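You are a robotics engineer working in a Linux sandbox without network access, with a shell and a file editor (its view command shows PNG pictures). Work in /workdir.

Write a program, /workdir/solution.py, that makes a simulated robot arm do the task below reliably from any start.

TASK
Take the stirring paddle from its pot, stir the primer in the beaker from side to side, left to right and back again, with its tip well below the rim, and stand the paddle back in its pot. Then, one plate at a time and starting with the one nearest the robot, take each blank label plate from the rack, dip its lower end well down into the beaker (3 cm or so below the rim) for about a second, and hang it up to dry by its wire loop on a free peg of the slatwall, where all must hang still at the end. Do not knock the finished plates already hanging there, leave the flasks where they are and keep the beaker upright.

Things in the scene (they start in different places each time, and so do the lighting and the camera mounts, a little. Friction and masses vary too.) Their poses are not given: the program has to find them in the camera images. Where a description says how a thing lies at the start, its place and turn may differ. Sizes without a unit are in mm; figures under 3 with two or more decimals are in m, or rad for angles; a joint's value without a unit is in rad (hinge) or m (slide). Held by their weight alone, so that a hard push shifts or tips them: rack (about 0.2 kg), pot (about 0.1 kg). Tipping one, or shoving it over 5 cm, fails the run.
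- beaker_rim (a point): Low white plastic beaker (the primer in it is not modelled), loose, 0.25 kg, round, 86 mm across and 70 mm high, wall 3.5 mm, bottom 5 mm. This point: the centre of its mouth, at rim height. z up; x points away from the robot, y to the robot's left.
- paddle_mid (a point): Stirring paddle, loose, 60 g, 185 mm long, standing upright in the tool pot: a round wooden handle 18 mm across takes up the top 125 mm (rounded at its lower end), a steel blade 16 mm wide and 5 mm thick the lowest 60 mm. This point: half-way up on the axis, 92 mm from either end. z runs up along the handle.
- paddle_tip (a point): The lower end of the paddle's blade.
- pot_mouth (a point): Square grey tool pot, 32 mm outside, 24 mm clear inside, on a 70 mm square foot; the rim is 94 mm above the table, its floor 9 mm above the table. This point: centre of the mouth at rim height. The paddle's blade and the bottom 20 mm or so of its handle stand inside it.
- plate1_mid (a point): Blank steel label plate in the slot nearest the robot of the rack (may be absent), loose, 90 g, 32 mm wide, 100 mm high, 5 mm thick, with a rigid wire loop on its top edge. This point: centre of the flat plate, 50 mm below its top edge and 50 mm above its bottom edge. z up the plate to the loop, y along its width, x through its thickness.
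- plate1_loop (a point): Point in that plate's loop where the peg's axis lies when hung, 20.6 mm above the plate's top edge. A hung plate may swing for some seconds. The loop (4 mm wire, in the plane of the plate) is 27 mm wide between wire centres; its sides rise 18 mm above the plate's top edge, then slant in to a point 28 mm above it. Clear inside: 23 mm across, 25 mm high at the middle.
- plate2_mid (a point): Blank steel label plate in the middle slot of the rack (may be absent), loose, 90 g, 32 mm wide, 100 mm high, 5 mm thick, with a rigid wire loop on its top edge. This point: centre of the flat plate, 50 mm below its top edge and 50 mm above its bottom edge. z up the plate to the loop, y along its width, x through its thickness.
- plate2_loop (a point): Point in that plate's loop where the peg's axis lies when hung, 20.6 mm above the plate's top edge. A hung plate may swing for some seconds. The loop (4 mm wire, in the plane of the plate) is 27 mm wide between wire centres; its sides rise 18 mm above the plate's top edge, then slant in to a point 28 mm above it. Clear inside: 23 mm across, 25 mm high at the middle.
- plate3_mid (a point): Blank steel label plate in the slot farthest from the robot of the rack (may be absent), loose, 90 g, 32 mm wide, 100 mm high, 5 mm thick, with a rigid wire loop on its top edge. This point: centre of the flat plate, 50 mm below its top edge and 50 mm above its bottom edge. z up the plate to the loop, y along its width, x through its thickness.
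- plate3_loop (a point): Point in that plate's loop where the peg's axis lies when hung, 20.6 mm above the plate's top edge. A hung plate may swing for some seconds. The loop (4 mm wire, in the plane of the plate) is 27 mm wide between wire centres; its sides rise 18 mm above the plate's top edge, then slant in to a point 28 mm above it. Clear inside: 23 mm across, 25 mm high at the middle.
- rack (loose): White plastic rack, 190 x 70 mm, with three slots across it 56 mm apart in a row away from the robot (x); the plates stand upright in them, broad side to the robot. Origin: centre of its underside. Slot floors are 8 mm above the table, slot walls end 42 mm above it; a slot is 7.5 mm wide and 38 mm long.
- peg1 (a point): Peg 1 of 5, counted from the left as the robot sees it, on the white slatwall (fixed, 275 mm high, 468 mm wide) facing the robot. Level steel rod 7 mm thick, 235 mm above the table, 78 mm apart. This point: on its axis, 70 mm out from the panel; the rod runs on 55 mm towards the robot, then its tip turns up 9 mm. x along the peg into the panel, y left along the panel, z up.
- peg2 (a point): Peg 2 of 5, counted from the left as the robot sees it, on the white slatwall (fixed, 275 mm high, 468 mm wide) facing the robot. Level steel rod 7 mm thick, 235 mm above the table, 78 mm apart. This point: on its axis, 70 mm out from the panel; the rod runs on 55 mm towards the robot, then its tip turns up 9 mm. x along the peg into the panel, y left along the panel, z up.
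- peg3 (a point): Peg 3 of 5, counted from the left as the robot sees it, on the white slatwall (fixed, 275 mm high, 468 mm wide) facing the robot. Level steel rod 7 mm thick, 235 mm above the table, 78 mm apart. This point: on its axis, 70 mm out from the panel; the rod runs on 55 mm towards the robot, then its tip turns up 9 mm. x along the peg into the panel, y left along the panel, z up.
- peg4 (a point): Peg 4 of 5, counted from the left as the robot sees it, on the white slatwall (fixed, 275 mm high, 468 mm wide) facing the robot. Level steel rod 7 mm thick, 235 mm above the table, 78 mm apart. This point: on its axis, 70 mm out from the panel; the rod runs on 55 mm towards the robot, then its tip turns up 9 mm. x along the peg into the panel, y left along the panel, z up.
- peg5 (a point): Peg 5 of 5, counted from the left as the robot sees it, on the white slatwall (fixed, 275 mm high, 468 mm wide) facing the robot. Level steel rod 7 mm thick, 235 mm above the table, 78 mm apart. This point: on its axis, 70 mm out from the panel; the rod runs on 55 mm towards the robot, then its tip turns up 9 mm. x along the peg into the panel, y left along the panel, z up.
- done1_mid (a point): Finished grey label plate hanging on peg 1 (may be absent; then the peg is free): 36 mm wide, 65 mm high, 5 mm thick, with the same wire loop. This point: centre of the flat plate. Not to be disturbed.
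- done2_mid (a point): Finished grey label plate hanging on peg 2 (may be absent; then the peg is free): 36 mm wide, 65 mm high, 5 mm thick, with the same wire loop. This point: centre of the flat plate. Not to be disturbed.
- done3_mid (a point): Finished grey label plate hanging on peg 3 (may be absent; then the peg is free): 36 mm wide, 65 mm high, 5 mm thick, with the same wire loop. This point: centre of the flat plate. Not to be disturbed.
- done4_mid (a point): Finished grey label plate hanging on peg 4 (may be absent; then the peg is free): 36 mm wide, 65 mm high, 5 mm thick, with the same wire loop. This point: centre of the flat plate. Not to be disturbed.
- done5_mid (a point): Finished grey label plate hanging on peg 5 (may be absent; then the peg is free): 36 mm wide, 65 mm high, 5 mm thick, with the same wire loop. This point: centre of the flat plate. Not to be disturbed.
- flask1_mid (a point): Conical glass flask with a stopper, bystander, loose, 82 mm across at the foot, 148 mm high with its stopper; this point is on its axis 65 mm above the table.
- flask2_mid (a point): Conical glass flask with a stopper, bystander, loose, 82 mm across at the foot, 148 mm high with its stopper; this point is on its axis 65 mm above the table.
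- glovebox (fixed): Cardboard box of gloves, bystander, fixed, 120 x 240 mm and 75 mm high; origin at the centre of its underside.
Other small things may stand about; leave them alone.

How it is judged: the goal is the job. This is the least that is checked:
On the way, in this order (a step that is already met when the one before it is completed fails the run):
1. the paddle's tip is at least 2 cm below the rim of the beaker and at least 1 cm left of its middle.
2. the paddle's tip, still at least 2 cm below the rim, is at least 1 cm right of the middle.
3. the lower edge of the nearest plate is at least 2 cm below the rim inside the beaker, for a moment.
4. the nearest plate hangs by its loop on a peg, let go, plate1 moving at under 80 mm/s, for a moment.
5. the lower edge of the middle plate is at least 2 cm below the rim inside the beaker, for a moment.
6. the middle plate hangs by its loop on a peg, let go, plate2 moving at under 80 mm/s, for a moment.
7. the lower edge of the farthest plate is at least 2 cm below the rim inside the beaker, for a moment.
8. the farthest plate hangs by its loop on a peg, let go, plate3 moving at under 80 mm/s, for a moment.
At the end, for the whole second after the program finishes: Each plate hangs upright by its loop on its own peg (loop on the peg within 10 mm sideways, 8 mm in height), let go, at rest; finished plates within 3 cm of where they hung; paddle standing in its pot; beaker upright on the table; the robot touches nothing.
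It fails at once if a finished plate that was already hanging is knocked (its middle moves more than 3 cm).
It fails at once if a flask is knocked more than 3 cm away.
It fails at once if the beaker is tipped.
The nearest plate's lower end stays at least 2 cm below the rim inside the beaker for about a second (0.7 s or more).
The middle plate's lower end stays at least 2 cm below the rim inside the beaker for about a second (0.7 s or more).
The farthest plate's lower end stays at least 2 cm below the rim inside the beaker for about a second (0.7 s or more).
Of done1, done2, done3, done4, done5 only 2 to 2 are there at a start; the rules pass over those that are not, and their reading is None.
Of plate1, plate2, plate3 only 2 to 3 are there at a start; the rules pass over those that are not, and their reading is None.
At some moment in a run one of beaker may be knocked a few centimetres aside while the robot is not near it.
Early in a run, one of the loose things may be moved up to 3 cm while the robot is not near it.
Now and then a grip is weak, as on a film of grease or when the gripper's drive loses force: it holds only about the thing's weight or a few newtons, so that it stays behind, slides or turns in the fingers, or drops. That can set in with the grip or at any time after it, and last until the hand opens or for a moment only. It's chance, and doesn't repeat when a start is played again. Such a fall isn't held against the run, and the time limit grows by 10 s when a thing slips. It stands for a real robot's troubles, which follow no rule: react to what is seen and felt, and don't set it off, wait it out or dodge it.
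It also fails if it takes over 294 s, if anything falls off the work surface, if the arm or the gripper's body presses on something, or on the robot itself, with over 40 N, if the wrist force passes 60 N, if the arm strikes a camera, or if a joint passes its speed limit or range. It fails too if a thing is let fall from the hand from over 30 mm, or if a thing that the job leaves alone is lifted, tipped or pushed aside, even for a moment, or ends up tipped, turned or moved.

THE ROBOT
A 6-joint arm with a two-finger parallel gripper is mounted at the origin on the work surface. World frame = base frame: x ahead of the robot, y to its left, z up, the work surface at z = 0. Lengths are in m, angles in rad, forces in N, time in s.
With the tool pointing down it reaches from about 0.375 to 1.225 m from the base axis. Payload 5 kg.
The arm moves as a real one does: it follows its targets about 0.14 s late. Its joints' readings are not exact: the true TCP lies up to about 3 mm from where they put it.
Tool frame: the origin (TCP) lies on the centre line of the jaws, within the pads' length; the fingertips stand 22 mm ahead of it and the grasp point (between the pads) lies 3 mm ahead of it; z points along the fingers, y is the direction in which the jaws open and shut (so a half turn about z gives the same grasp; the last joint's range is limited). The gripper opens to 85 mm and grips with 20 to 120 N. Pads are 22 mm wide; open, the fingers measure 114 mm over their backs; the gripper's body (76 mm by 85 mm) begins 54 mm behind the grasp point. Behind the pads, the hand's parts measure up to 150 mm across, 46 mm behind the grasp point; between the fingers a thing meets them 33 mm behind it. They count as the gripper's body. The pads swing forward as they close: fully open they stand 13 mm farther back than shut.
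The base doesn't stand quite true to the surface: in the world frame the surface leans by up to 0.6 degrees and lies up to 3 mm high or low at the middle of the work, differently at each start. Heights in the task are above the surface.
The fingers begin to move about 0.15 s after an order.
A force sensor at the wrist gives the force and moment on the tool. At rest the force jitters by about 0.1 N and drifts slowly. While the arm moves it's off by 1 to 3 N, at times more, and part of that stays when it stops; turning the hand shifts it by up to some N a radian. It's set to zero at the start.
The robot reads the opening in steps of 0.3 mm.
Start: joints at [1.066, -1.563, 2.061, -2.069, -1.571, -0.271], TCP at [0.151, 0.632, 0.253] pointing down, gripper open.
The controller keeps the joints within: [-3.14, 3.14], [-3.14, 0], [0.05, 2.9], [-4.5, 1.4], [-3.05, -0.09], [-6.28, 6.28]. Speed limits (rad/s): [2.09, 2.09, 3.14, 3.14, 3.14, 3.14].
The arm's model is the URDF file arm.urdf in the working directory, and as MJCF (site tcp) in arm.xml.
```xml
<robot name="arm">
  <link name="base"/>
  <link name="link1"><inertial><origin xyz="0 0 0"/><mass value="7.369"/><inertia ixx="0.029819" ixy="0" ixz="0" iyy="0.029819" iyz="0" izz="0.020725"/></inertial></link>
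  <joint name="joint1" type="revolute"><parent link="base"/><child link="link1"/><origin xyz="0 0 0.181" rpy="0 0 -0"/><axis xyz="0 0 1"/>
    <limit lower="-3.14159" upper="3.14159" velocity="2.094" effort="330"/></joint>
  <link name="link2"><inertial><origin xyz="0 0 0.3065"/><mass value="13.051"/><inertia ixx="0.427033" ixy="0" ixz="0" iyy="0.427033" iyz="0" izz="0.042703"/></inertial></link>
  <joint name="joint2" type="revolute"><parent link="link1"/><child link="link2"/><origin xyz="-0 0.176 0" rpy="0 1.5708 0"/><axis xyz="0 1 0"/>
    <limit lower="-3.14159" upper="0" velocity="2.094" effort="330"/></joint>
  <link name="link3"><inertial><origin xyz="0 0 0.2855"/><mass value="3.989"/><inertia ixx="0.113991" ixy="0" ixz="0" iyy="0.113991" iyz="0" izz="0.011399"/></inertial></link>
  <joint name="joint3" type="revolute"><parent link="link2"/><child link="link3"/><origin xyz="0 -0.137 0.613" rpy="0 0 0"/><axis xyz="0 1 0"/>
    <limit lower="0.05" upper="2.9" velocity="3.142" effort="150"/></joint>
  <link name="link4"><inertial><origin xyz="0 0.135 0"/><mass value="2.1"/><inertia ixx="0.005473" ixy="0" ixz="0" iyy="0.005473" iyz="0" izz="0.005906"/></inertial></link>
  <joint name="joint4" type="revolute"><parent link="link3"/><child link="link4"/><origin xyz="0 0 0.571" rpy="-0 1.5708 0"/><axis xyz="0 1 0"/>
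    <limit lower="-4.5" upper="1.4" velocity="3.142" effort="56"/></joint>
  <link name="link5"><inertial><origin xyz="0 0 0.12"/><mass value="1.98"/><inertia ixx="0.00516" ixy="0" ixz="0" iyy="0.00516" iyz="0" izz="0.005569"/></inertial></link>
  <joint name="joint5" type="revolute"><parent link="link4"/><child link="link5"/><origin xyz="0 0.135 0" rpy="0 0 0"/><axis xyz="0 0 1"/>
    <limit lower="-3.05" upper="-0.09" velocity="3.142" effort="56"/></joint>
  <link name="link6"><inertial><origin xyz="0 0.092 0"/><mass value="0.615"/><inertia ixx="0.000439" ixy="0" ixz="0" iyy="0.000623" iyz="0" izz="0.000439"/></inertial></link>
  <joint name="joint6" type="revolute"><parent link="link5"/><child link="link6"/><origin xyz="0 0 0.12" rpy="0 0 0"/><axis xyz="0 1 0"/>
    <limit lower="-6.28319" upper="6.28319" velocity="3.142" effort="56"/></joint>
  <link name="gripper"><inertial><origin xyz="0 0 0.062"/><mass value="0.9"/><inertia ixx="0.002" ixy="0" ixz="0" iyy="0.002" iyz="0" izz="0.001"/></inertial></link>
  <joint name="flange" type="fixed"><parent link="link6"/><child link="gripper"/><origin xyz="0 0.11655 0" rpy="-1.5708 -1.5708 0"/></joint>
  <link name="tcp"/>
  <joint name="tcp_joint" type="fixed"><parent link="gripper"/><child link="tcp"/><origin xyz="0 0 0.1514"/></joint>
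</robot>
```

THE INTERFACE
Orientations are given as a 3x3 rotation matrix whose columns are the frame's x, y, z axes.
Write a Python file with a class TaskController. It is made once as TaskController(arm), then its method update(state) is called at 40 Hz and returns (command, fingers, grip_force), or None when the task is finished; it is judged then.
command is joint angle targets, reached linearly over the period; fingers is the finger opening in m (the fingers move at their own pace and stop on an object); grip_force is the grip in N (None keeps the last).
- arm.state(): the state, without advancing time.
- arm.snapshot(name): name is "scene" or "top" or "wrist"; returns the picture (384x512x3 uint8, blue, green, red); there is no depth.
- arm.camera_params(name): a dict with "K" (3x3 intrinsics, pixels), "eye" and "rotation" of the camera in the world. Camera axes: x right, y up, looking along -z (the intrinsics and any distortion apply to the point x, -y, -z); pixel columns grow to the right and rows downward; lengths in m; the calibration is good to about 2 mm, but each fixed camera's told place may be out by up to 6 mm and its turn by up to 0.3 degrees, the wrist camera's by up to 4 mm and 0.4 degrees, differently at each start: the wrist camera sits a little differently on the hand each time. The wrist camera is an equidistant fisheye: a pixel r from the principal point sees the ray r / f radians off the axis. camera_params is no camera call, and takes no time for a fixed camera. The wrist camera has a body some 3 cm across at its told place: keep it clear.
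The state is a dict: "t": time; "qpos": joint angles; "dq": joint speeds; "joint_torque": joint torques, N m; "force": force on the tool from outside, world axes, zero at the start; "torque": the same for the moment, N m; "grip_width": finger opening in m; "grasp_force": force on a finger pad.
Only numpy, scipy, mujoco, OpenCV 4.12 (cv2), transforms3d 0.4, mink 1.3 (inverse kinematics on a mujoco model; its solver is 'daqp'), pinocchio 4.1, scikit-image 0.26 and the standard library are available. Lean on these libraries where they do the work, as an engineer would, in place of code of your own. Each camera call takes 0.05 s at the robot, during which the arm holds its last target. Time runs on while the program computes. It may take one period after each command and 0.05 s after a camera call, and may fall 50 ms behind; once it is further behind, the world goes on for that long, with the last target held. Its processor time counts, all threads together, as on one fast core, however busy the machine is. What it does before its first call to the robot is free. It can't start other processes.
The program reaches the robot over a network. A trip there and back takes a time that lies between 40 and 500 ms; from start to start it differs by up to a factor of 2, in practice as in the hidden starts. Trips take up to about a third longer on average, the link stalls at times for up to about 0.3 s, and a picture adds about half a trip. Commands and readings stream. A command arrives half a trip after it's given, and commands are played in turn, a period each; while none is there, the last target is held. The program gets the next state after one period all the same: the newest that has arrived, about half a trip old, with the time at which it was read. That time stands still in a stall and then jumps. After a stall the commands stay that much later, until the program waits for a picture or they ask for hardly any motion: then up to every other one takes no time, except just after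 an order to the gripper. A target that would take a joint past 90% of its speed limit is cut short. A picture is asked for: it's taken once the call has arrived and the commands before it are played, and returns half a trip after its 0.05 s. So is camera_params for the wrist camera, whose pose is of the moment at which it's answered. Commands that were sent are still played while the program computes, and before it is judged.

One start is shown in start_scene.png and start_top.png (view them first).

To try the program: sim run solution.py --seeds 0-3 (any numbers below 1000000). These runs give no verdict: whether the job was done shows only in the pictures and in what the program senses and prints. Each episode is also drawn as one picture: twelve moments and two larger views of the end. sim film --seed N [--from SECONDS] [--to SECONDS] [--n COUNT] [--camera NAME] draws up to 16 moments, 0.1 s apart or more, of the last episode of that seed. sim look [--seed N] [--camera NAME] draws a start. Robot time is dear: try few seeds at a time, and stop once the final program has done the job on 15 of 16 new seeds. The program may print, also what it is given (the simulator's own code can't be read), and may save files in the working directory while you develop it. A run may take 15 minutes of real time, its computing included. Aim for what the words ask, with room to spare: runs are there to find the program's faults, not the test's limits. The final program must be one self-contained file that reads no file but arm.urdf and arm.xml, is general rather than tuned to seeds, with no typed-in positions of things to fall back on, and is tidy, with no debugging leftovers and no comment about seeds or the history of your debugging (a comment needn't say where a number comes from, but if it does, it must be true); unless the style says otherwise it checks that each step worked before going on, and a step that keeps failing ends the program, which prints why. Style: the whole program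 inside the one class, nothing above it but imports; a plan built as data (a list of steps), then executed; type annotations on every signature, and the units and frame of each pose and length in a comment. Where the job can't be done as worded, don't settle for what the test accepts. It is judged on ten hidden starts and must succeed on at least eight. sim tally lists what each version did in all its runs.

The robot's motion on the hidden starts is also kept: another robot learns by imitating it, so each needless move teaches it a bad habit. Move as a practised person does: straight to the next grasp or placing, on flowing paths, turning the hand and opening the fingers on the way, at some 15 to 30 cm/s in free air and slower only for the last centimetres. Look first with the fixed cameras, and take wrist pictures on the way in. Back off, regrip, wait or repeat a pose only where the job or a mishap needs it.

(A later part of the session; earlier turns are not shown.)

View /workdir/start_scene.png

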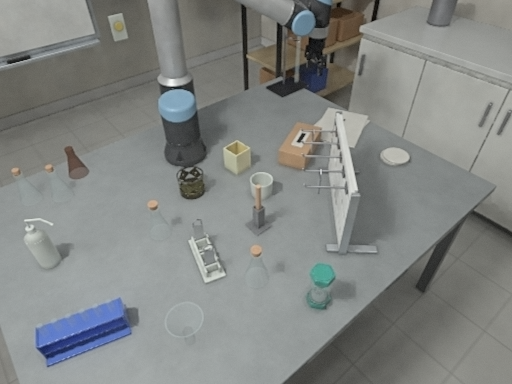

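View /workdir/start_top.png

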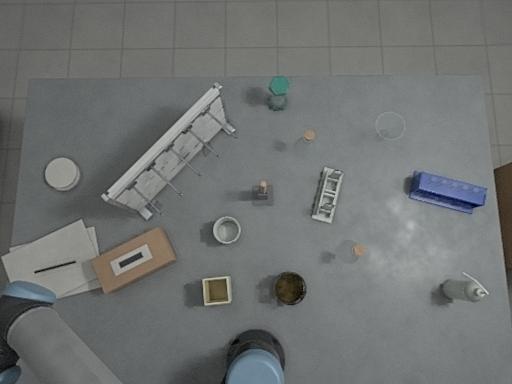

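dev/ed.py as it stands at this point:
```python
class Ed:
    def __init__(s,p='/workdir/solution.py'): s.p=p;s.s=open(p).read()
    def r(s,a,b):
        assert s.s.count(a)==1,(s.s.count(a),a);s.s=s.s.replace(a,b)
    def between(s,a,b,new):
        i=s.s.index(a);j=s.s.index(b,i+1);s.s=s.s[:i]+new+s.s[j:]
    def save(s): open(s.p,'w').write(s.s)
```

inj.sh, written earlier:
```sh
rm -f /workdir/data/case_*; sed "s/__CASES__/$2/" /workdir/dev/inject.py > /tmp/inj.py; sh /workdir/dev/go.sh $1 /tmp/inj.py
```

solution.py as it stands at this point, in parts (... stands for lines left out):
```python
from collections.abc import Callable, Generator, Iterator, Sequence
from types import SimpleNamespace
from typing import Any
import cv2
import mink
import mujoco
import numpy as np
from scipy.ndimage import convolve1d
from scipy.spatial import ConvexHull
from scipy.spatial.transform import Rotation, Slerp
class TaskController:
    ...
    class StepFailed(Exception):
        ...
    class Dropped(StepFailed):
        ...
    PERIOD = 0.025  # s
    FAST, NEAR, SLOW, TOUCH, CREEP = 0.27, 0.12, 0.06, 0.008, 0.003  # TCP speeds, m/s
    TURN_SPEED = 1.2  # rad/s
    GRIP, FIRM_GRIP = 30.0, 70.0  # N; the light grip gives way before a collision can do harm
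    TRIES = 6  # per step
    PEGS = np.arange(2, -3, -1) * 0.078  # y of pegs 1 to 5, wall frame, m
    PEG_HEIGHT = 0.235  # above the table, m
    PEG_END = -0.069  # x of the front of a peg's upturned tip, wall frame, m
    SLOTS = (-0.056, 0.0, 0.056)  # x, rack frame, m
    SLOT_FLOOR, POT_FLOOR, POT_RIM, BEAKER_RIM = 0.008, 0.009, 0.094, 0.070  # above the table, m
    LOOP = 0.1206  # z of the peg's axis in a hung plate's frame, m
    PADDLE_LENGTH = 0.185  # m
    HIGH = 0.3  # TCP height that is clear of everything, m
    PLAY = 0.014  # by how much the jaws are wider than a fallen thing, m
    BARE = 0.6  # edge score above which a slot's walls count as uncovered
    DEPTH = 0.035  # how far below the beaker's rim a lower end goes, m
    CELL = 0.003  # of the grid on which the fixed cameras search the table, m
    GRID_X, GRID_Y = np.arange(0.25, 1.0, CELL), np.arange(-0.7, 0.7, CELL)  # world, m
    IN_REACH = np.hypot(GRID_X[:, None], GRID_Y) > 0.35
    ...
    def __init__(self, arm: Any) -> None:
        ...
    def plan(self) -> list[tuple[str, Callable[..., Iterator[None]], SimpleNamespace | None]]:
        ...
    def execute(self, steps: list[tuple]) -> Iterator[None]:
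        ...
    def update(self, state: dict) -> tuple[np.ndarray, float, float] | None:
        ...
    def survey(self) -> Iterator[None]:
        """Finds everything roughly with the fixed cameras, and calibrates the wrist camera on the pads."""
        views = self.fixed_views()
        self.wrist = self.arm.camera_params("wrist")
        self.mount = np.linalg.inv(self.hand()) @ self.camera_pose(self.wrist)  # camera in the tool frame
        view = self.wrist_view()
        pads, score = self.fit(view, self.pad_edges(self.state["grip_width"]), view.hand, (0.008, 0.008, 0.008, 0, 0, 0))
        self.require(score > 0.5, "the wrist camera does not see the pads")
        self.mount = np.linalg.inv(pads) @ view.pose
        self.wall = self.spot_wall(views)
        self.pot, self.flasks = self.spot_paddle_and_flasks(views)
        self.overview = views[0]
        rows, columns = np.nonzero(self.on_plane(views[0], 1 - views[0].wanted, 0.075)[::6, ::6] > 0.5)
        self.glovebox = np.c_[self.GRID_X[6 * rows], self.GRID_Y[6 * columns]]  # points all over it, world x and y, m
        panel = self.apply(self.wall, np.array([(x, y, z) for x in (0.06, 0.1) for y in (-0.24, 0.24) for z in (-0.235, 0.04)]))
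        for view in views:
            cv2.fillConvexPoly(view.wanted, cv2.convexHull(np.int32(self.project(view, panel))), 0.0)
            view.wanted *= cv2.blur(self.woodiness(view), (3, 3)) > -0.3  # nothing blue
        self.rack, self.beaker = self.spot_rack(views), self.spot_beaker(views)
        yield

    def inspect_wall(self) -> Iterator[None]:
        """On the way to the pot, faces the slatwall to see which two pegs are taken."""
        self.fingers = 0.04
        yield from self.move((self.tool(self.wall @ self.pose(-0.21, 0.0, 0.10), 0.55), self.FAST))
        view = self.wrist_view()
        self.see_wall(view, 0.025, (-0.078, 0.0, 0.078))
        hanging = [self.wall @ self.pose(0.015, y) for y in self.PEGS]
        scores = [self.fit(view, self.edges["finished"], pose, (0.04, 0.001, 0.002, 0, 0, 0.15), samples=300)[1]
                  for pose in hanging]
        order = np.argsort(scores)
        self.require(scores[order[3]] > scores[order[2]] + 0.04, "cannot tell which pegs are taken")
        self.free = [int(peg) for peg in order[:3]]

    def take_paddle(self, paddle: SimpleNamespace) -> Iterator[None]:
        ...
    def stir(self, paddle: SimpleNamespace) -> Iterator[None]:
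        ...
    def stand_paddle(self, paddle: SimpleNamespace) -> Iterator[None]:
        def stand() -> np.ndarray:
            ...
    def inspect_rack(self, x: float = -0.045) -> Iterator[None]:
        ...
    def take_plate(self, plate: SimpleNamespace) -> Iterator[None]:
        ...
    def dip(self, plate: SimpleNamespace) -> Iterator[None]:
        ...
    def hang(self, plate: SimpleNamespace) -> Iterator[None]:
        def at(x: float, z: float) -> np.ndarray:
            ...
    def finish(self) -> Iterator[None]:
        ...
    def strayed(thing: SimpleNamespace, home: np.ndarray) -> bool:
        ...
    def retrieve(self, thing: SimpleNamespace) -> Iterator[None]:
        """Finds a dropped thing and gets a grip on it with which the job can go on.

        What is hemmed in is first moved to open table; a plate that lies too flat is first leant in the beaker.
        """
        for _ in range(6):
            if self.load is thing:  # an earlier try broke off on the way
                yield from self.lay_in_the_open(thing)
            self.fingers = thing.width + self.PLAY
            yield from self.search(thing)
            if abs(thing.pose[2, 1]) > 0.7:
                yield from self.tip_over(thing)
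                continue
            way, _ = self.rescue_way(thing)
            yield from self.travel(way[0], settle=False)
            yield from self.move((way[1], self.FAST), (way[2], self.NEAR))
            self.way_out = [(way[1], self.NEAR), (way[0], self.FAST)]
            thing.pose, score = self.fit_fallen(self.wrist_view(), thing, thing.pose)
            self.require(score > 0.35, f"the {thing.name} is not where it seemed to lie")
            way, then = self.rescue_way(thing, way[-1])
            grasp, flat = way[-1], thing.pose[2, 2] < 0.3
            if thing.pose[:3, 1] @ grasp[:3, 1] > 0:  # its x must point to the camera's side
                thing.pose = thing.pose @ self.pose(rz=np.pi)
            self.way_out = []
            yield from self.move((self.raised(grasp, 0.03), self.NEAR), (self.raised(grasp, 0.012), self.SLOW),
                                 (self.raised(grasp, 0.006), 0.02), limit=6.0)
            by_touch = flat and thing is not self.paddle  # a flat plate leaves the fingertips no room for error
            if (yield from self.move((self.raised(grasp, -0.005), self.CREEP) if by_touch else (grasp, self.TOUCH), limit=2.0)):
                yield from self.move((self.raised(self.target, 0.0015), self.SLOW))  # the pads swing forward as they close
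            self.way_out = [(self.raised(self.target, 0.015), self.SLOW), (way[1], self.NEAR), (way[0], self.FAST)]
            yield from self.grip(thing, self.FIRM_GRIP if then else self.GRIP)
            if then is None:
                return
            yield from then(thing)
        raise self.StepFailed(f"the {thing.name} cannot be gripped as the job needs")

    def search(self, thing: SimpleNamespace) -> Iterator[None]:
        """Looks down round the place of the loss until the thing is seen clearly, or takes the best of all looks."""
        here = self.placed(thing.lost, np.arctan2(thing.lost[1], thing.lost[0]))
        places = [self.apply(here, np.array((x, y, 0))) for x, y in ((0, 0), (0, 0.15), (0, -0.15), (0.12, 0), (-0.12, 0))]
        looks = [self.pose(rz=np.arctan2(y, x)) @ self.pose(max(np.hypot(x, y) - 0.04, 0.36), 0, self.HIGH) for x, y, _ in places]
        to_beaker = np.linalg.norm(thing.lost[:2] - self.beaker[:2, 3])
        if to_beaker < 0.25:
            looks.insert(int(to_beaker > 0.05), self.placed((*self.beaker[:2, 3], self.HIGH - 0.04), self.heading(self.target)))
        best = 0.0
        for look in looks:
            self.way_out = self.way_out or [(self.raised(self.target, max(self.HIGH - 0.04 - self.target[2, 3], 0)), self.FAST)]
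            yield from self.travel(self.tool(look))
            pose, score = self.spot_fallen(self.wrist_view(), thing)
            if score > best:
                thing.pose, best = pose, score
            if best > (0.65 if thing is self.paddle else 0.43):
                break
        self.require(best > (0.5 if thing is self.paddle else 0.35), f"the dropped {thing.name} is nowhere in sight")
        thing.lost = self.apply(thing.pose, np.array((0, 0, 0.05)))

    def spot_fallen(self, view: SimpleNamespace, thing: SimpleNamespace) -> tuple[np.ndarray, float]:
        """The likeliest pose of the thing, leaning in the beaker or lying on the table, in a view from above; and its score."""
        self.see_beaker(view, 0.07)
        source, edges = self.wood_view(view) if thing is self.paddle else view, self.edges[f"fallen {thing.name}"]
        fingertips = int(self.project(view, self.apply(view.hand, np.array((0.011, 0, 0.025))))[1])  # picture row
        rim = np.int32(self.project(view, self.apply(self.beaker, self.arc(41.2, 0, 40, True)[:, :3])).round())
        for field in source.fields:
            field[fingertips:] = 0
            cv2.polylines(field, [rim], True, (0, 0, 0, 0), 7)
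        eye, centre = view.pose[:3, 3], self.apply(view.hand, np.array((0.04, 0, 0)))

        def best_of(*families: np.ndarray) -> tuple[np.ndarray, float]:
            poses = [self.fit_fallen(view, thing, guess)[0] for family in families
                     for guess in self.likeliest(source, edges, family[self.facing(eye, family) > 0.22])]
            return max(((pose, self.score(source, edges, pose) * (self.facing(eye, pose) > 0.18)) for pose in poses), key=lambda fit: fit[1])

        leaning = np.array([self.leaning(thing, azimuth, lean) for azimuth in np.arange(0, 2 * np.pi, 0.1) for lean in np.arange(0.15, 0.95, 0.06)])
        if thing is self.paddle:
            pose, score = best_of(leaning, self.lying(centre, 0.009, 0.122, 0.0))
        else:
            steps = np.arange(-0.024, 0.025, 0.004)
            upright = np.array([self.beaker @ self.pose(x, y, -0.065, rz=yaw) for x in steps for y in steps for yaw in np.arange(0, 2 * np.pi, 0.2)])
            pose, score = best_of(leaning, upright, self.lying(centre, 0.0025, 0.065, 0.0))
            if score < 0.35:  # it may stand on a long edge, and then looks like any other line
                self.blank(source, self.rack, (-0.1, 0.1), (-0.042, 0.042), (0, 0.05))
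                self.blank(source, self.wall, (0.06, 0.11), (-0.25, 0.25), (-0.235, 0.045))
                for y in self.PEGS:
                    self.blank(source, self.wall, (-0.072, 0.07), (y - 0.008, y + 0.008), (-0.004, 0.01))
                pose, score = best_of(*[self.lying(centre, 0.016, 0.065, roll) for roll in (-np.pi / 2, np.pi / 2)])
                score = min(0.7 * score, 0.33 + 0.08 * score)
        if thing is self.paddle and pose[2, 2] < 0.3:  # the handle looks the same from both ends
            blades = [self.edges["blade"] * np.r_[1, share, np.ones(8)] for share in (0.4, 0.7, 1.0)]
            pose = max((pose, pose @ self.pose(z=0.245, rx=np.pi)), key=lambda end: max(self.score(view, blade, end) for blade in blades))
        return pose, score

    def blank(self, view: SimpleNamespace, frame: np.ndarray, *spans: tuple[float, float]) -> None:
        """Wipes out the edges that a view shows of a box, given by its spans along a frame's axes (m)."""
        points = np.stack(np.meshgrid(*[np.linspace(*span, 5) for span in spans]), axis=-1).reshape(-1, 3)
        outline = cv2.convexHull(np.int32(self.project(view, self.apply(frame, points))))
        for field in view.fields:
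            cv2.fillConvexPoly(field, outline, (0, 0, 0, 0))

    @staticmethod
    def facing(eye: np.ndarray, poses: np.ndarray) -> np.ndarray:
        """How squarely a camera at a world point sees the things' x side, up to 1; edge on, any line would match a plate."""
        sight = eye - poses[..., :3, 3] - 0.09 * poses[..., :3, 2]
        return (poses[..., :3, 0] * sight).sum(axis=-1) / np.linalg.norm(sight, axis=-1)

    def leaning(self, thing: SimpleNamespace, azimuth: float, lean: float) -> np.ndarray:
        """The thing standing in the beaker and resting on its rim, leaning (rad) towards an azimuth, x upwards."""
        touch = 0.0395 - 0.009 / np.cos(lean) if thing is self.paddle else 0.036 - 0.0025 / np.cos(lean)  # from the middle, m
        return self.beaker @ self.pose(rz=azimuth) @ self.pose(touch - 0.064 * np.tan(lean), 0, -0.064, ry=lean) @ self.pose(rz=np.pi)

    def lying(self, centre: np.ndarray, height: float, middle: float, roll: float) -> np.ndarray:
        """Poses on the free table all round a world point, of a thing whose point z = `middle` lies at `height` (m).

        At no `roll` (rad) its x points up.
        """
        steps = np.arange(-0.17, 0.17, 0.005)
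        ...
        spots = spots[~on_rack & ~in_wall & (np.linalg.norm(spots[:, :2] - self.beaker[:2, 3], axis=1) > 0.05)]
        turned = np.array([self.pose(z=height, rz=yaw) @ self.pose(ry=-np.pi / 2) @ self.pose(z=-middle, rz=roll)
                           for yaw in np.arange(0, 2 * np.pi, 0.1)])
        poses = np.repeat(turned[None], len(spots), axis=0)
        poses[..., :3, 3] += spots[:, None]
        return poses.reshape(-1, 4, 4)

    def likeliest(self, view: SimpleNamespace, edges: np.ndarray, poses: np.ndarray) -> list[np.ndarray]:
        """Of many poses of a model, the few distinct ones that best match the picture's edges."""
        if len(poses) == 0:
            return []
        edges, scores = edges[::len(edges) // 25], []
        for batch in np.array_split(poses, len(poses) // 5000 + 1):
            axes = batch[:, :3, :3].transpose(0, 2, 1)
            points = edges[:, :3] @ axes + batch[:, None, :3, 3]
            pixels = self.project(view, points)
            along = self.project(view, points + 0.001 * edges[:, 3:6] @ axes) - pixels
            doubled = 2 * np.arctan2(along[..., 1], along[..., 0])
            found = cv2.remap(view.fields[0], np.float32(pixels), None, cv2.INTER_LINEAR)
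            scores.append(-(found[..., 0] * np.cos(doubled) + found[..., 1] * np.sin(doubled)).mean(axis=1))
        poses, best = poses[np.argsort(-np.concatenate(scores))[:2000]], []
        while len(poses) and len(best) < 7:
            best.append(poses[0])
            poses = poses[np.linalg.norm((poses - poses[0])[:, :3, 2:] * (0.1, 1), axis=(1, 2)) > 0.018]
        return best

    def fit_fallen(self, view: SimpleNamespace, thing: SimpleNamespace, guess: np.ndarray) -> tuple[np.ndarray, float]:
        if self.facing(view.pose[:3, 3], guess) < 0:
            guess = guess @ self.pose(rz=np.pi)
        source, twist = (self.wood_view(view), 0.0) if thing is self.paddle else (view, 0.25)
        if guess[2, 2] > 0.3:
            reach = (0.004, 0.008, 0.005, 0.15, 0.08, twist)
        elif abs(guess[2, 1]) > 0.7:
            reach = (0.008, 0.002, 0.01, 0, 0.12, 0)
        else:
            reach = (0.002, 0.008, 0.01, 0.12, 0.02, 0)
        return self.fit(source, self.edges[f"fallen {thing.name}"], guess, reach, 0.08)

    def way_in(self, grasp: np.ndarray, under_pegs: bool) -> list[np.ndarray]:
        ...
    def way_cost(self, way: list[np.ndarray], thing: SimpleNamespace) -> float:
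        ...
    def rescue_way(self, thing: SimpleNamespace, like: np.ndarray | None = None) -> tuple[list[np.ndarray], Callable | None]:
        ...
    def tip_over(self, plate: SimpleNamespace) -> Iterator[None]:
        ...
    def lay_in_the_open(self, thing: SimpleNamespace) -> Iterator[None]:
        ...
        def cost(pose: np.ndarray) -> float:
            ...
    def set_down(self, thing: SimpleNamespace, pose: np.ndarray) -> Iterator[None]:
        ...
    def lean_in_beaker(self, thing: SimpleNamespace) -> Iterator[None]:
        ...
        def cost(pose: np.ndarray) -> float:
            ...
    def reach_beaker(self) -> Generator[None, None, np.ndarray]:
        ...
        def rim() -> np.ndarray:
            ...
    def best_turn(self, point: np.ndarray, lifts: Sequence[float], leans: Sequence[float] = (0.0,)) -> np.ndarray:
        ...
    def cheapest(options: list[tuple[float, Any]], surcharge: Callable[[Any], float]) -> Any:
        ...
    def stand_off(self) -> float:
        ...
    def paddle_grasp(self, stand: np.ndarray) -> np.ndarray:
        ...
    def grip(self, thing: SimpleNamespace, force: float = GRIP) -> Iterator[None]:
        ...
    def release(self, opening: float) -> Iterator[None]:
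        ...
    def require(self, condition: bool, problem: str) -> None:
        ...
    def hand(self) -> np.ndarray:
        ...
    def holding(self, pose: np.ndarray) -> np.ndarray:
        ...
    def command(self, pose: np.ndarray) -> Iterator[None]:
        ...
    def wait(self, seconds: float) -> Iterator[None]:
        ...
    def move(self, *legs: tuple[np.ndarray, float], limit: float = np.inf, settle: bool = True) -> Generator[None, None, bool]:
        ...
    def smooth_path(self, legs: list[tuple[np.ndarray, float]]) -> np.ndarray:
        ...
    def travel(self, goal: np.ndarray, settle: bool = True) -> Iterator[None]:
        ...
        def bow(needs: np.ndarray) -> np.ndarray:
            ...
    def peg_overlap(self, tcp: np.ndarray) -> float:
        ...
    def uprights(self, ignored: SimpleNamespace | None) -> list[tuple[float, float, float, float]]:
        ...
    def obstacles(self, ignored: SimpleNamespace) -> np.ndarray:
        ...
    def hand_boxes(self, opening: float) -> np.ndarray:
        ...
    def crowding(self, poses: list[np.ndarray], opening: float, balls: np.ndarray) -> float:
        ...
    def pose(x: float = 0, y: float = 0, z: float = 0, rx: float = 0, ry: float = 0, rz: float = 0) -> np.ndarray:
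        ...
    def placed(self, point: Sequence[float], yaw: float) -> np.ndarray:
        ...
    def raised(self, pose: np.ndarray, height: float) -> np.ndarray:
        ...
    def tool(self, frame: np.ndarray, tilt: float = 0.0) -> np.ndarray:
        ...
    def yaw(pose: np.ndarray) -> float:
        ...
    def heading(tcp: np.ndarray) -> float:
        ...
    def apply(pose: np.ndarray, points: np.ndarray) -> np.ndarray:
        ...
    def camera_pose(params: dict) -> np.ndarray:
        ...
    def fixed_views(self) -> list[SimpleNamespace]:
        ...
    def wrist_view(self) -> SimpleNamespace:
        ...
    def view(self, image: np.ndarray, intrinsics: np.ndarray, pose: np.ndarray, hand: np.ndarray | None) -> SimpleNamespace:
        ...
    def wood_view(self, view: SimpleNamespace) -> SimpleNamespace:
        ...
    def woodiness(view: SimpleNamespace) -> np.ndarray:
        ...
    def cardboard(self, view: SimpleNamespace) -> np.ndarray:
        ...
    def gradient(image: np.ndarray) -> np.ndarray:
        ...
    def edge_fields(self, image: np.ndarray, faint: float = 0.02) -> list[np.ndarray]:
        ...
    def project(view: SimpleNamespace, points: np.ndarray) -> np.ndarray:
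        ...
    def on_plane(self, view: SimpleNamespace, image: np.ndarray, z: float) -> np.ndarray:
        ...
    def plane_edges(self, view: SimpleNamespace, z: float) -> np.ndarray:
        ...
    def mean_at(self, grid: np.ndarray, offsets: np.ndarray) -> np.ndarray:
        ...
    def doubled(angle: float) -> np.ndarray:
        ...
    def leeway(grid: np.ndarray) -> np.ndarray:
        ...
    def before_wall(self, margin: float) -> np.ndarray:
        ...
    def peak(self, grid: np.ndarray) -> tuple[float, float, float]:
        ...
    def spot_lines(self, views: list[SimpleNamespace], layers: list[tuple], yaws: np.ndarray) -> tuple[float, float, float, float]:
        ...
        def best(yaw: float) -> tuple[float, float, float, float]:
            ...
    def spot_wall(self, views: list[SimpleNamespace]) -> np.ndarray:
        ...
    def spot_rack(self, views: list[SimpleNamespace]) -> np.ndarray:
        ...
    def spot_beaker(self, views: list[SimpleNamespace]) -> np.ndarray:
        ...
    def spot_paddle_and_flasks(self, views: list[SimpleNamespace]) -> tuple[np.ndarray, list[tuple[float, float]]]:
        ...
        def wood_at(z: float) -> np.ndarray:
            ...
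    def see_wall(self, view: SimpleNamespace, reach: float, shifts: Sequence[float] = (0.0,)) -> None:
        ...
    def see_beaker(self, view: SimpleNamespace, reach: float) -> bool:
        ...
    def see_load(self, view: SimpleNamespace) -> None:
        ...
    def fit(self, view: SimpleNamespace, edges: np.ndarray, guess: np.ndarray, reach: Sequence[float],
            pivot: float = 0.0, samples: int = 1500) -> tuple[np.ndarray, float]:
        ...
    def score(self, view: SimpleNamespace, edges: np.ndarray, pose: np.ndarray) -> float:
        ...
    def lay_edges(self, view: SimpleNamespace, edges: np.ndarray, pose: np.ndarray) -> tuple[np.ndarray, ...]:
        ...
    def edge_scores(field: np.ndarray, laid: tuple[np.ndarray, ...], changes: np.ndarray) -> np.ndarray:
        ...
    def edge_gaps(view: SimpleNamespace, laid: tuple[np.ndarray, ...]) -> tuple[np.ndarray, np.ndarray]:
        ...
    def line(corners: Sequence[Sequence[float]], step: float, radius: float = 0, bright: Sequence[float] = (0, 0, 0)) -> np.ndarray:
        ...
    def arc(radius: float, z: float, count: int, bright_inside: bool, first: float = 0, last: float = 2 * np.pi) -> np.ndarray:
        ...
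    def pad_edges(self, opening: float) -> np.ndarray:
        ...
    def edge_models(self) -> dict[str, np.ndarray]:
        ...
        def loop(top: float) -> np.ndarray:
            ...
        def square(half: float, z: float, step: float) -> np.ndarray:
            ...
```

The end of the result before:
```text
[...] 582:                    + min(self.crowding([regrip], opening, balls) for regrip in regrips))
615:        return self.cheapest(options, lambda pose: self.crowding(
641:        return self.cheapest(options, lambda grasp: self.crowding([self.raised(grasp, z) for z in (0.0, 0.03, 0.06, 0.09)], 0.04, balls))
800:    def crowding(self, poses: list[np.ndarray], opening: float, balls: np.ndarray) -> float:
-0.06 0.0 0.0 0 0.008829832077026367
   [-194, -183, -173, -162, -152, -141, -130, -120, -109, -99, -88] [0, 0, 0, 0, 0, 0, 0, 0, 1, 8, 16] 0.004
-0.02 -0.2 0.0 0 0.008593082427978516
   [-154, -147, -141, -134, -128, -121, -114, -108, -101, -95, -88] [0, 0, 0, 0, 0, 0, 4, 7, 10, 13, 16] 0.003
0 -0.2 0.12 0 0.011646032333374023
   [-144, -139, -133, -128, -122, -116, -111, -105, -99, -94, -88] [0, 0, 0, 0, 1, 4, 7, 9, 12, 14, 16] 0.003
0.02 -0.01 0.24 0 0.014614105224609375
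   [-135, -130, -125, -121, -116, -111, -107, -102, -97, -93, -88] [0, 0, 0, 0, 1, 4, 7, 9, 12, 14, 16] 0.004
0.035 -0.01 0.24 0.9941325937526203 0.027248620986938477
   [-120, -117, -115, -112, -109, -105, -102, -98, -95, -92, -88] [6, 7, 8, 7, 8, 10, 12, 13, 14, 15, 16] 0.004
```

```bash
cd /workdir/dev && python - <<'E'
from ed import Ed
e=Ed()
e.r('''        poses[:, :3, 3] -= np.outer(bow(np.maximum(overlaps - np.linspace(overlaps[0], overlaps[-1], len(share)), 0)), self.wall[:3, 0])
''','''        allowed = overlaps[0] * (1 - share) ** 3 + overlaps[-1] * share ** 3  # the ends are as near as they were meant to be
        poses[:, :3, 3] -= np.outer(bow(np.maximum(overlaps - allowed, 0)), self.wall[:3, 0])
''')
e.save()
E
cd ..; python dev/t.py
```

View /workdir/pics/z.png

```text
220334500 10 0.41 [0.443 0.093 0.004] [ 0.737 -0.021  0.675] ('lean_in_beaker', np.float64(9.9), 'slant 0.43', 'tilt -0.40') 2.9 0.0
220334500 12 0.44 [0.42  0.037 0.001] [0.671 0.044 0.741] ('lean_in_beaker', np.float64(10.5), 'slant 0.34', 'tilt -0.40') 3.0 0.0
220334500 14 0.46 [0.428 0.057 0.002] [-0.046  0.007  0.999] (None, np.float64(1.4), 'slant 0.05', 'tilt -0.00') 3.0 0.0
220399165 12 0.39 [0.47  0.087 0.001] [ 1.     0.    -0.004] ('lay_in_the_open', np.float64(0.0), 'slant 0.00', 'tilt -1.57') 2.9 0.2
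220399165 13 0.72 [0.473 0.085 0.   ] [1.    0.    0.003] ('lay_in_the_open', np.float64(0.2), 'slant 0.00', 'tilt 1.57') 2.8 0.1
220334703 6 0.6 [0.433 0.188 0.006] [ 1.     0.    -0.003] ('lay_in_the_open', np.float64(1.4), 'slant 0.00', 'tilt -1.57') 2.7 0.2
220334703 7 0.73 [0.43  0.177 0.005] [0.676 0.026 0.737] (None, np.float64(0.2), 'slant 0.19', 'tilt -0.55') 3.2 0.0
219519772 6 0.81 [0.409 0.02  0.012] [ 0.807 -0.096  0.583] (None, np.float64(6.5), 'slant 0.11', 'tilt -1.00') 3.2 0.0
219592580 6 0.73 [0.422 0.011 0.006] [0.798 0.107 0.592] (None, np.float64(0.8), 'slant 0.79', 'tilt -0.15') 3.4 0.0
219592580 12 0.75 [ 0.402 -0.075  0.006] [0.789 0.086 0.609] (None, np.float64(0.4), 'slant 0.37', 'tilt -0.55') 3.3 0.0
219519780 9 0.24 [ 0.601 -0.007  0.013] [0. 1. 0.] StepFailed('there is no room for the hand where the plate lies') 4.1 0.0
219602382 9 0.38 [ 0.479 -0.428  0.015] [0. 1. 0.] StepFailed('there is no room for the hand where the plate lies') 4.2 0.0
219519673 8 0.59 [ 0.482 -0.126 -0.002] [1.    0.    0.004] ('lay_in_the_open', np.float64(0.0), 'slant 0.00', 'tilt -1.57') 2.9 0.2
219519673 12 0.51 [ 0.497  0.037 -0.001] [ 0.585 -0.017  0.811] ('lean_in_beaker', np.float64(15.1), 'slant 0.23', 'tilt -0.40') 2.5 0.0
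219519673 14 0.41 [0.483 0.057 0.002] [0.359 0.007 0.933] (None, np.float64(8.8), 'slant 0.37', 'tilt 0.00') 2.9 0.0
220334844 10 0.49 [0.507 0.144 0.002] [ 1.    -0.    -0.002] ('lean_in_beaker', np.float64(5.6), 'slant 0.52', 'tilt -1.05') 2.7 0.2
```

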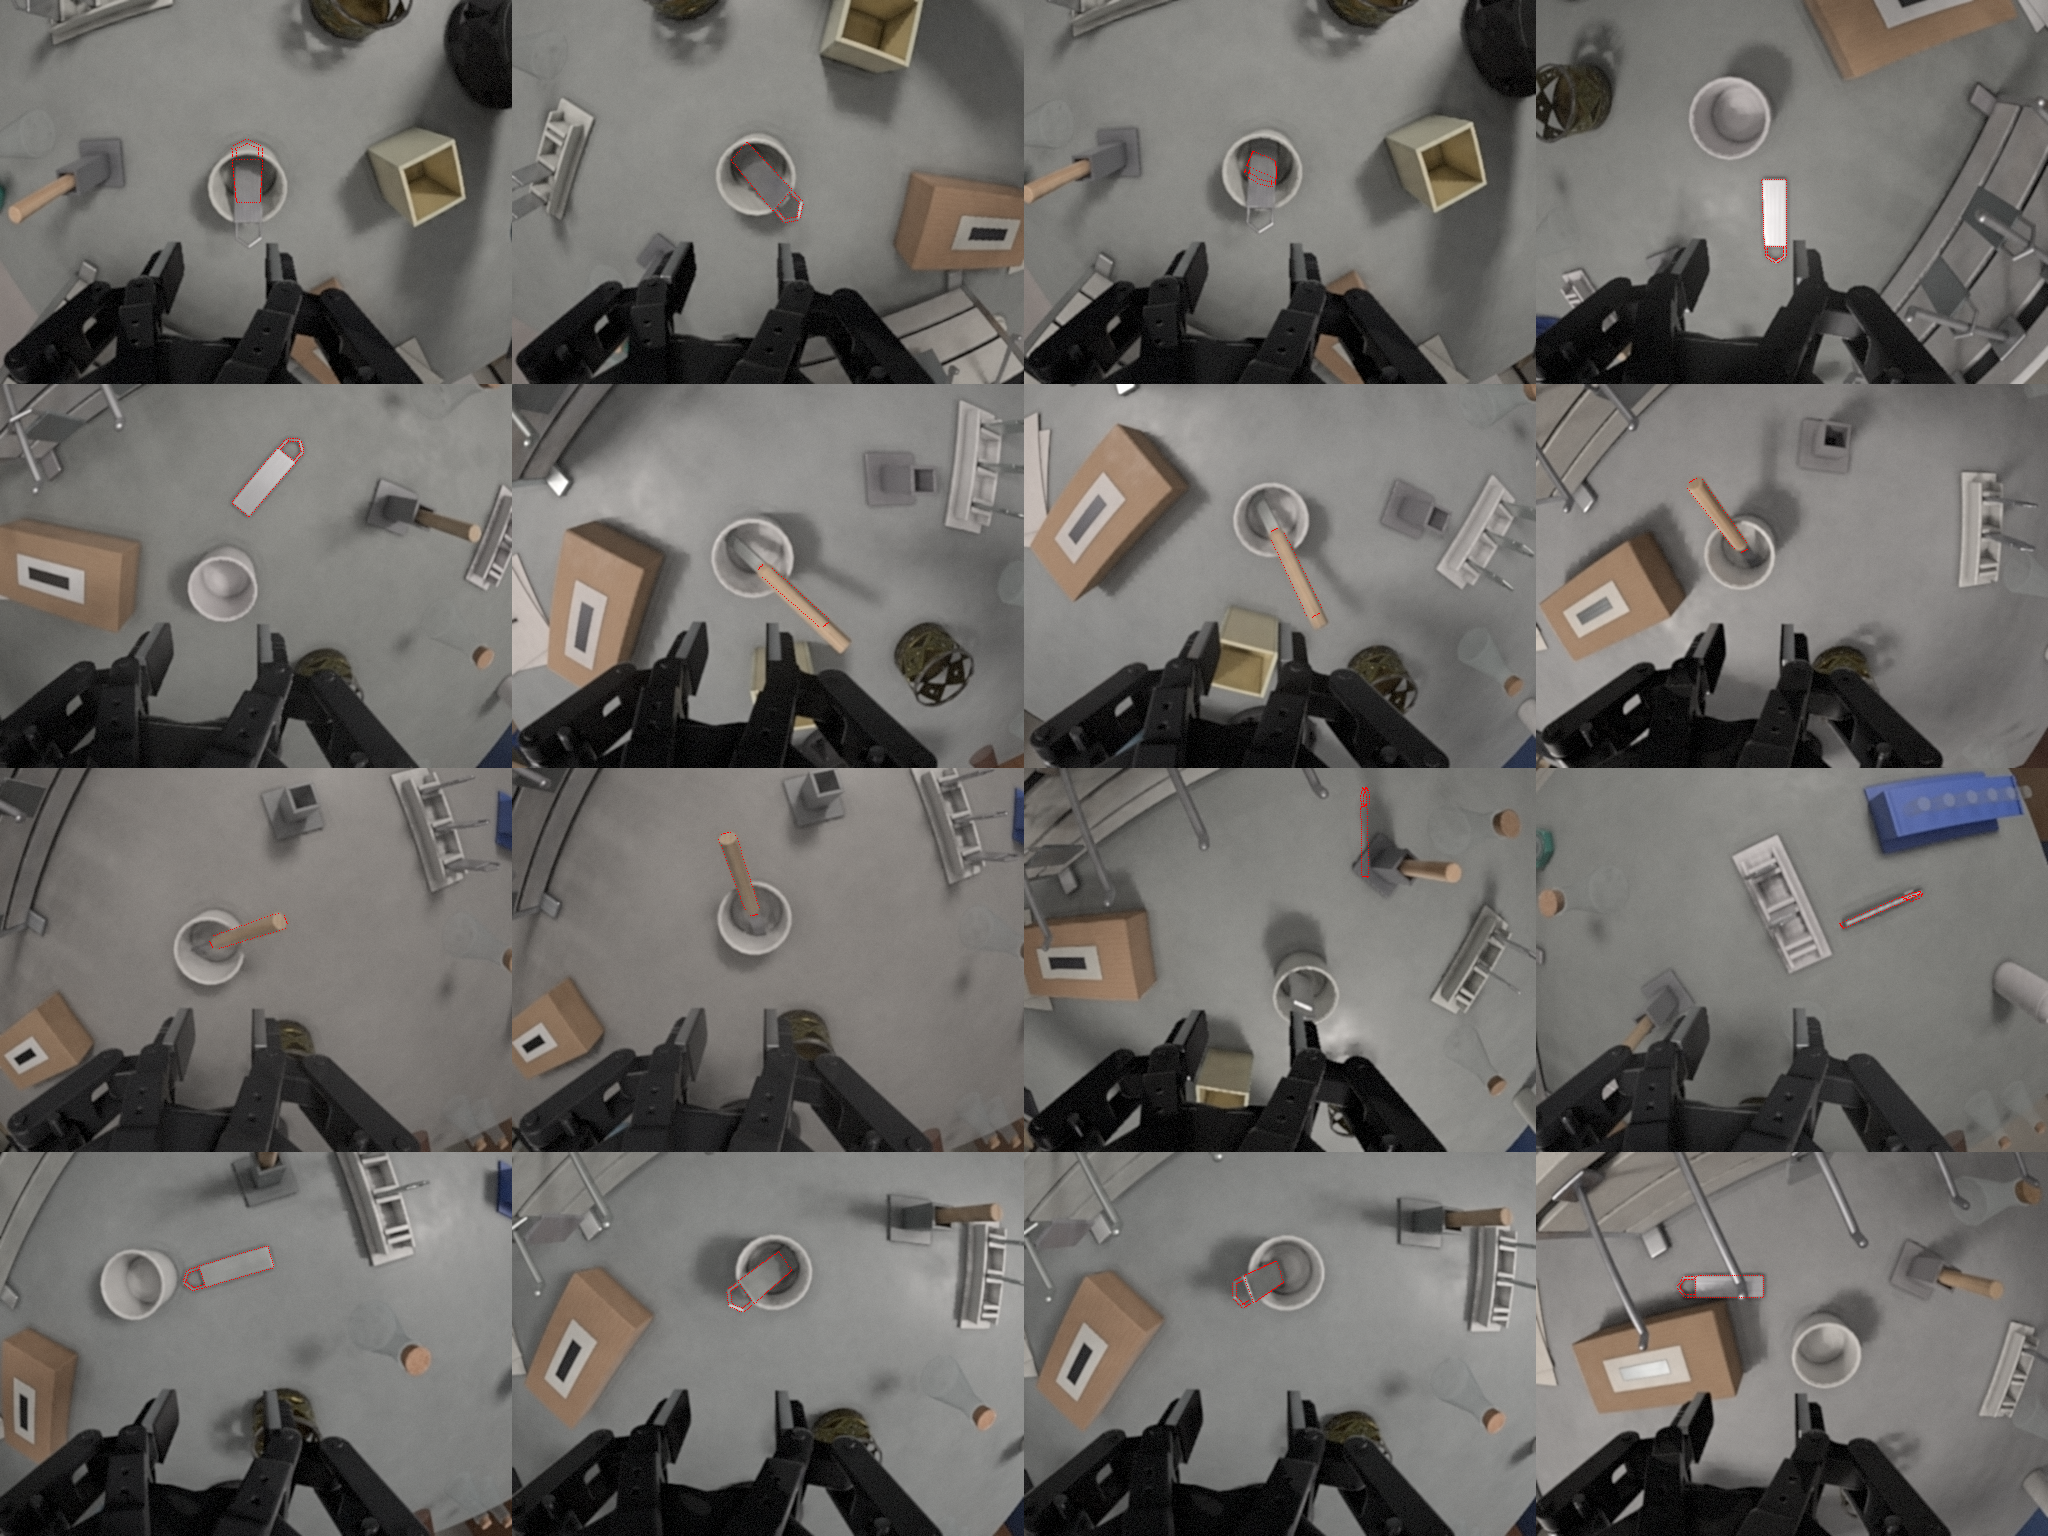

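```bash
cd /workdir/dev && python - <<'E'
from ed import Ed
e=Ed()
e.between("    def search(","    def blank(",'''    def search(self, thing: SimpleNamespace) -> Iterator[None]:
        """Looks down round the place of the loss until the thing is seen clearly, or takes the best of all looks."""
        here = self.placed(thing.lost, np.arctan2(thing.lost[1], thing.lost[0]))
        places = [self.apply(here, np.array((x, y, 0))) for x, y in ((0, 0), (0, 0.17), (0, -0.17), (0.12, 0), (-0.12, 0))]
        to_beaker = np.linalg.norm(thing.lost[:2] - self.beaker[:2, 3])
        if to_beaker < 0.08:
            places[0] = self.beaker[:3, 3]
        elif to_beaker < 0.25:
            places.insert(1, self.beaker[:3, 3])
        best = 0.0
        for x, y, _ in places:
            look = self.pose(rz=np.arctan2(y, x)) @ self.pose(max(np.hypot(x, y) - 0.03, 0.36), 0, self.HIGH - 0.02)
            self.way_out = self.way_out or [(self.raised(self.target, max(look[2, 3] - self.target[2, 3], 0)), self.FAST)]
            views = []
            for side in sorted((self.tool(look @ self.pose(y=shift)) for shift in (-0.04, 0.04)),
                               key=lambda side: np.linalg.norm((side - self.target)[:3, 3])):
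                yield from self.travel(side)
                views.append(self.wrist_view())
            pose, score = self.spot_fallen(views, thing)
            if score > best:
                thing.pose, best = pose, score
            if best > (0.6 if thing is self.paddle else 0.38):
                break
        self.require(best > (0.45 if thing is self.paddle else 0.3), f"the dropped {thing.name} is nowhere in sight")
        thing.lost = self.apply(thing.pose, np.array((0, 0, 0.05)))

    def spot_fallen(self, views: list[SimpleNamespace], thing: SimpleNamespace) -> tuple[np.ndarray, float]:
        """The likeliest pose of the thing, in the beaker or on the table, in two views from above; and its score."""
        self.see_beaker(views[0], 0.07)
        sources = [self.wood_view(view) for view in views] if thing is self.paddle else views
        edges, half = self.edges[f"fallen {thing.name}"], self.state["grip_width"] / 2
        for source in sources:
            self.blank(source, source.hand, (-0.02, 0.02), (-0.08, 0.08), (-0.07, -0.012))
            for side in (-1, 1):
                self.blank(source, source.hand, (-0.012, 0.012), (side * half, side * (half + 0.016)), (-0.02, 0.022))
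            rim = np.int32(self.project(source, self.apply(self.beaker, self.arc(41.2, 0, 40, True)[:, :3])).round())
            for field in source.fields:
                cv2.polylines(field, [rim], True, (0, 0, 0, 0), 7)
        eye, hand = np.mean([(view.pose[:3, 3], view.hand[:3, 3]) for view in views], axis=0)
        centre = hand + 0.04 * views[0].hand[:3, 0]

        def in_both(guess: np.ndarray) -> tuple[np.ndarray, float]:
            pose, first = self.fit_fallen(sources[0], thing, guess)
            pose, second = self.fit(sources[1], edges, pose, (0.002, 0.002, 0.003, 0.02, 0.05, 0.05), 0.08, 200)
            return pose, (first + second) / 2 * (self.facing(eye, pose) > 0.15)

        def best_of(*families: np.ndarray) -> tuple[np.ndarray, float]:
            guesses = [guess for family in families for guess in self.likeliest(sources, edges, family[self.facing(eye, family) > 0.18])]
            return max(map(in_both, guesses), key=lambda fit: fit[1])

        leaning = np.array([self.leaning(thing, azimuth, lean)
                            for azimuth in np.arange(0, 2 * np.pi, 0.1) for lean in np.arange(0.15, 0.95, 0.04)])
        if thing is self.paddle:
            pose, score = best_of(leaning, self.lying(centre, 0.009, 0.122, 0.0))
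            if pose[2, 2] < 0.3:  # the handle looks the same from both ends
                blades = [self.edges["blade"] * np.r_[1, share, np.ones(8)] for share in (0.4, 0.7, 1.0)]
                pose = max((pose, pose @ self.pose(z=0.245, rx=np.pi)),
                           key=lambda end: max(self.score(views[1], blade, end) for blade in blades))
            return pose, score
        steps = np.arange(-0.024, 0.025, 0.004)
        upright = np.array([self.beaker @ self.pose(x, y, -0.065, rz=yaw)
                            for x in steps for y in steps for yaw in np.arange(0, 2 * np.pi, 0.2)])
        pose, score = best_of(leaning, upright, self.lying(centre, 0.0025, 0.065, 0.0))
        if score > 0.3:
            return pose, score
        for source in sources:  # it may stand on a long edge, and then looks like any other line
            self.blank(source, self.rack, (-0.1, 0.1), (-0.042, 0.042), (0, 0.05))
            self.blank(source, self.wall, (0.06, 0.11), (-0.25, 0.25), (-0.235, 0.045))
            for y in self.PEGS:
                self.blank(source, self.wall, (-0.072, 0.07), (y - 0.008, y + 0.008), (-0.004, 0.01))
        pose, score = best_of(*[self.lying(centre, 0.016, 0.065, roll) for roll in (-np.pi / 2, np.pi / 2)])
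        return pose, min(0.7 * score, 0.28 + 0.08 * score)

''')
e.between("    def likeliest(","        poses, best = poses[np.argsort",'''    def likeliest(self, views: list[SimpleNamespace], edges: np.ndarray, poses: np.ndarray) -> list[np.ndarray]:
        """Of many poses of a model, the few distinct ones that best match the pictures' edges."""
        if len(poses) == 0:
            return []
        edges = edges[::len(edges) // 25]

        def matches(view: SimpleNamespace, batch: np.ndarray) -> np.ndarray:
            axes = batch[:, :3, :3].transpose(0, 2, 1)
            points = edges[:, :3] @ axes + batch[:, None, :3, 3]
            pixels = self.project(view, points)
            along = self.project(view, points + 0.001 * edges[:, 3:6] @ axes) - pixels
            doubled = 2 * np.arctan2(along[..., 1], along[..., 0])
            found = cv2.remap(view.fields[0], np.float32(pixels), None, cv2.INTER_LINEAR)
            return -(found[..., 0] * np.cos(doubled) + found[..., 1] * np.sin(doubled)).mean(axis=1)

        first = np.concatenate([matches(views[0], batch) for batch in np.array_split(poses, len(poses) // 5000 + 1)])
        poses = poses[np.argsort(-first)[:10000]]
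''')
e.r("poses[np.argsort(-np.concatenate(scores))[:2000]], []","poses[np.argsort(-sum(matches(view, poses) for view in views))[:2000]], []")
e.r('''        source, twist = (self.wood_view(view), 0.0) if thing is self.paddle else (view, 0.25)
''','''        twist = 0.0 if thing is self.paddle else 0.25
''')
e.r('''self.fit(source, self.edges[f"fallen {thing.name}"], guess, reach, 0.08)''','''self.fit(view, self.edges[f"fallen {thing.name}"], guess, reach, 0.08)''')
e.r('''            thing.pose, score = self.fit_fallen(self.wrist_view(), thing, thing.pose)
            self.require(score > 0.35,''','''            view = self.wrist_view()
            thing.pose, score = self.fit_fallen(self.wood_view(view) if thing is self.paddle else view, thing, thing.pose)
            self.require(score > 0.3,''')
e.save()
E
cd ..; cat dev/rec.py; sed -i 's/>115 or/>150 or/' dev/inject.py; sh dev/inj.sh 10-13 "[('dip',1.3,10),('dip',2.6,50),('hang',0.9,10),('dip',1.8,10)]"
```

```text
from an import *
ims=[]
for n in sys.argv[1:]:
  n,_,m=n.partition(":");L=load(n);k0=len(ims)
  for i,v in enumerate(L['views']):
    fs=[f for f in L['fits'] if f['view']==i and f['name'].startswith('fallen')]
    if fs and len(ims)-k0<int(m or 99):
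        f=max(fs,key=lambda f:f['score']);im=v['image'].copy();over(im,V(v),f['edges'],f['pose'])
        print(n,i,'%.1f'%v['t'],sorted([round(f['score'],2) for f in fs])[::-1][:8],(f['pose'][:3,3]*1e3).round(),'z axis',f['pose'][:3,2].round(2))
        cv2.putText(im,'%s %d %.1f %.2f'%(n,i,v['t'],f['score']),(5,378),0,.5,(0,255,255));ims.append(im)
ims=ims[:16]
while len(ims)%4: ims.append(ims[0]*0)
cv2.imwrite('pics/z.png',np.vstack([np.hstack(ims[j:j+4]) for j in range(0,len(ims),4)]))
seed 10: ran (79.22 s, 9.15 s of it while the program computed)
  peaks (forces smoothed over 0.04 s; joint_speed as a share of its limit): {'wrist_N': 59.96, 'joint_speed': 0.47}
  printed:
    LOG 221623582
    CASE ('dip', 1.8, 10)
    22.6 s: could not dip plate 2: the plate slipped out of the fingers
    68.9 s: could not take plate 2: there is no room for the hand where the plate lies
    77.7 s: could not take plate 2: the plate is not where it seemed to lie
seed 11: ran (98.51 s, 9.27 s of it while the program computed)
  peaks (forces smoothed over 0.04 s; joint_speed as a share of its limit): {'wrist_N': 4.24, 'joint_speed': 0.49}
  printed:
    LOG 221623524
    CASE ('dip', 2.6, 50)
    24.0 s: could not dip plate 1: the plate slipped out of the fingers
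    36.0 s: could not take plate 1: the plate slipped out of the fingers
    96.9 s: could not take plate 1: the plate slipped out of the fingers
seed 12: stopped at 30.64 s: the force at the wrist passed 60 N (30.64 s, 2.84 s of it while the program computed)
  peaks (forces smoothed over 0.04 s; joint_speed as a share of its limit): {'wrist_N': 61.08, 'joint_speed': 0.47}
  printed:
    LOG 221623525
    CASE ('dip', 1.3, 10)
    21.7 s: could not dip plate 1: the plate slipped out of the fingers
seed 13: ran (100.36 s, 8.47 s of it while the program computed)
  peaks (forces smoothed over 0.04 s; joint_speed as a share of its limit): {'wrist_N': 13.78, 'joint_speed': 0.53}
  printed:
    LOG 221623540
    CASE ('hang', 0.9, 10)
    25.8 s: could not hang plate 1: the plate slipped out of the fingers
    79.8 s: could not take plate 1: the plate is not where it seemed to lie
seed 10 drawn, picture: /workdir/pics/film_70_10.png
seed 11 drawn, picture: /workdir/pics/film_70_11.png
seed 12 drawn, picture: /workdir/pics/film_70_12.png
seed 13 drawn, picture: /workdir/pics/film_70_13.png
4 run
```

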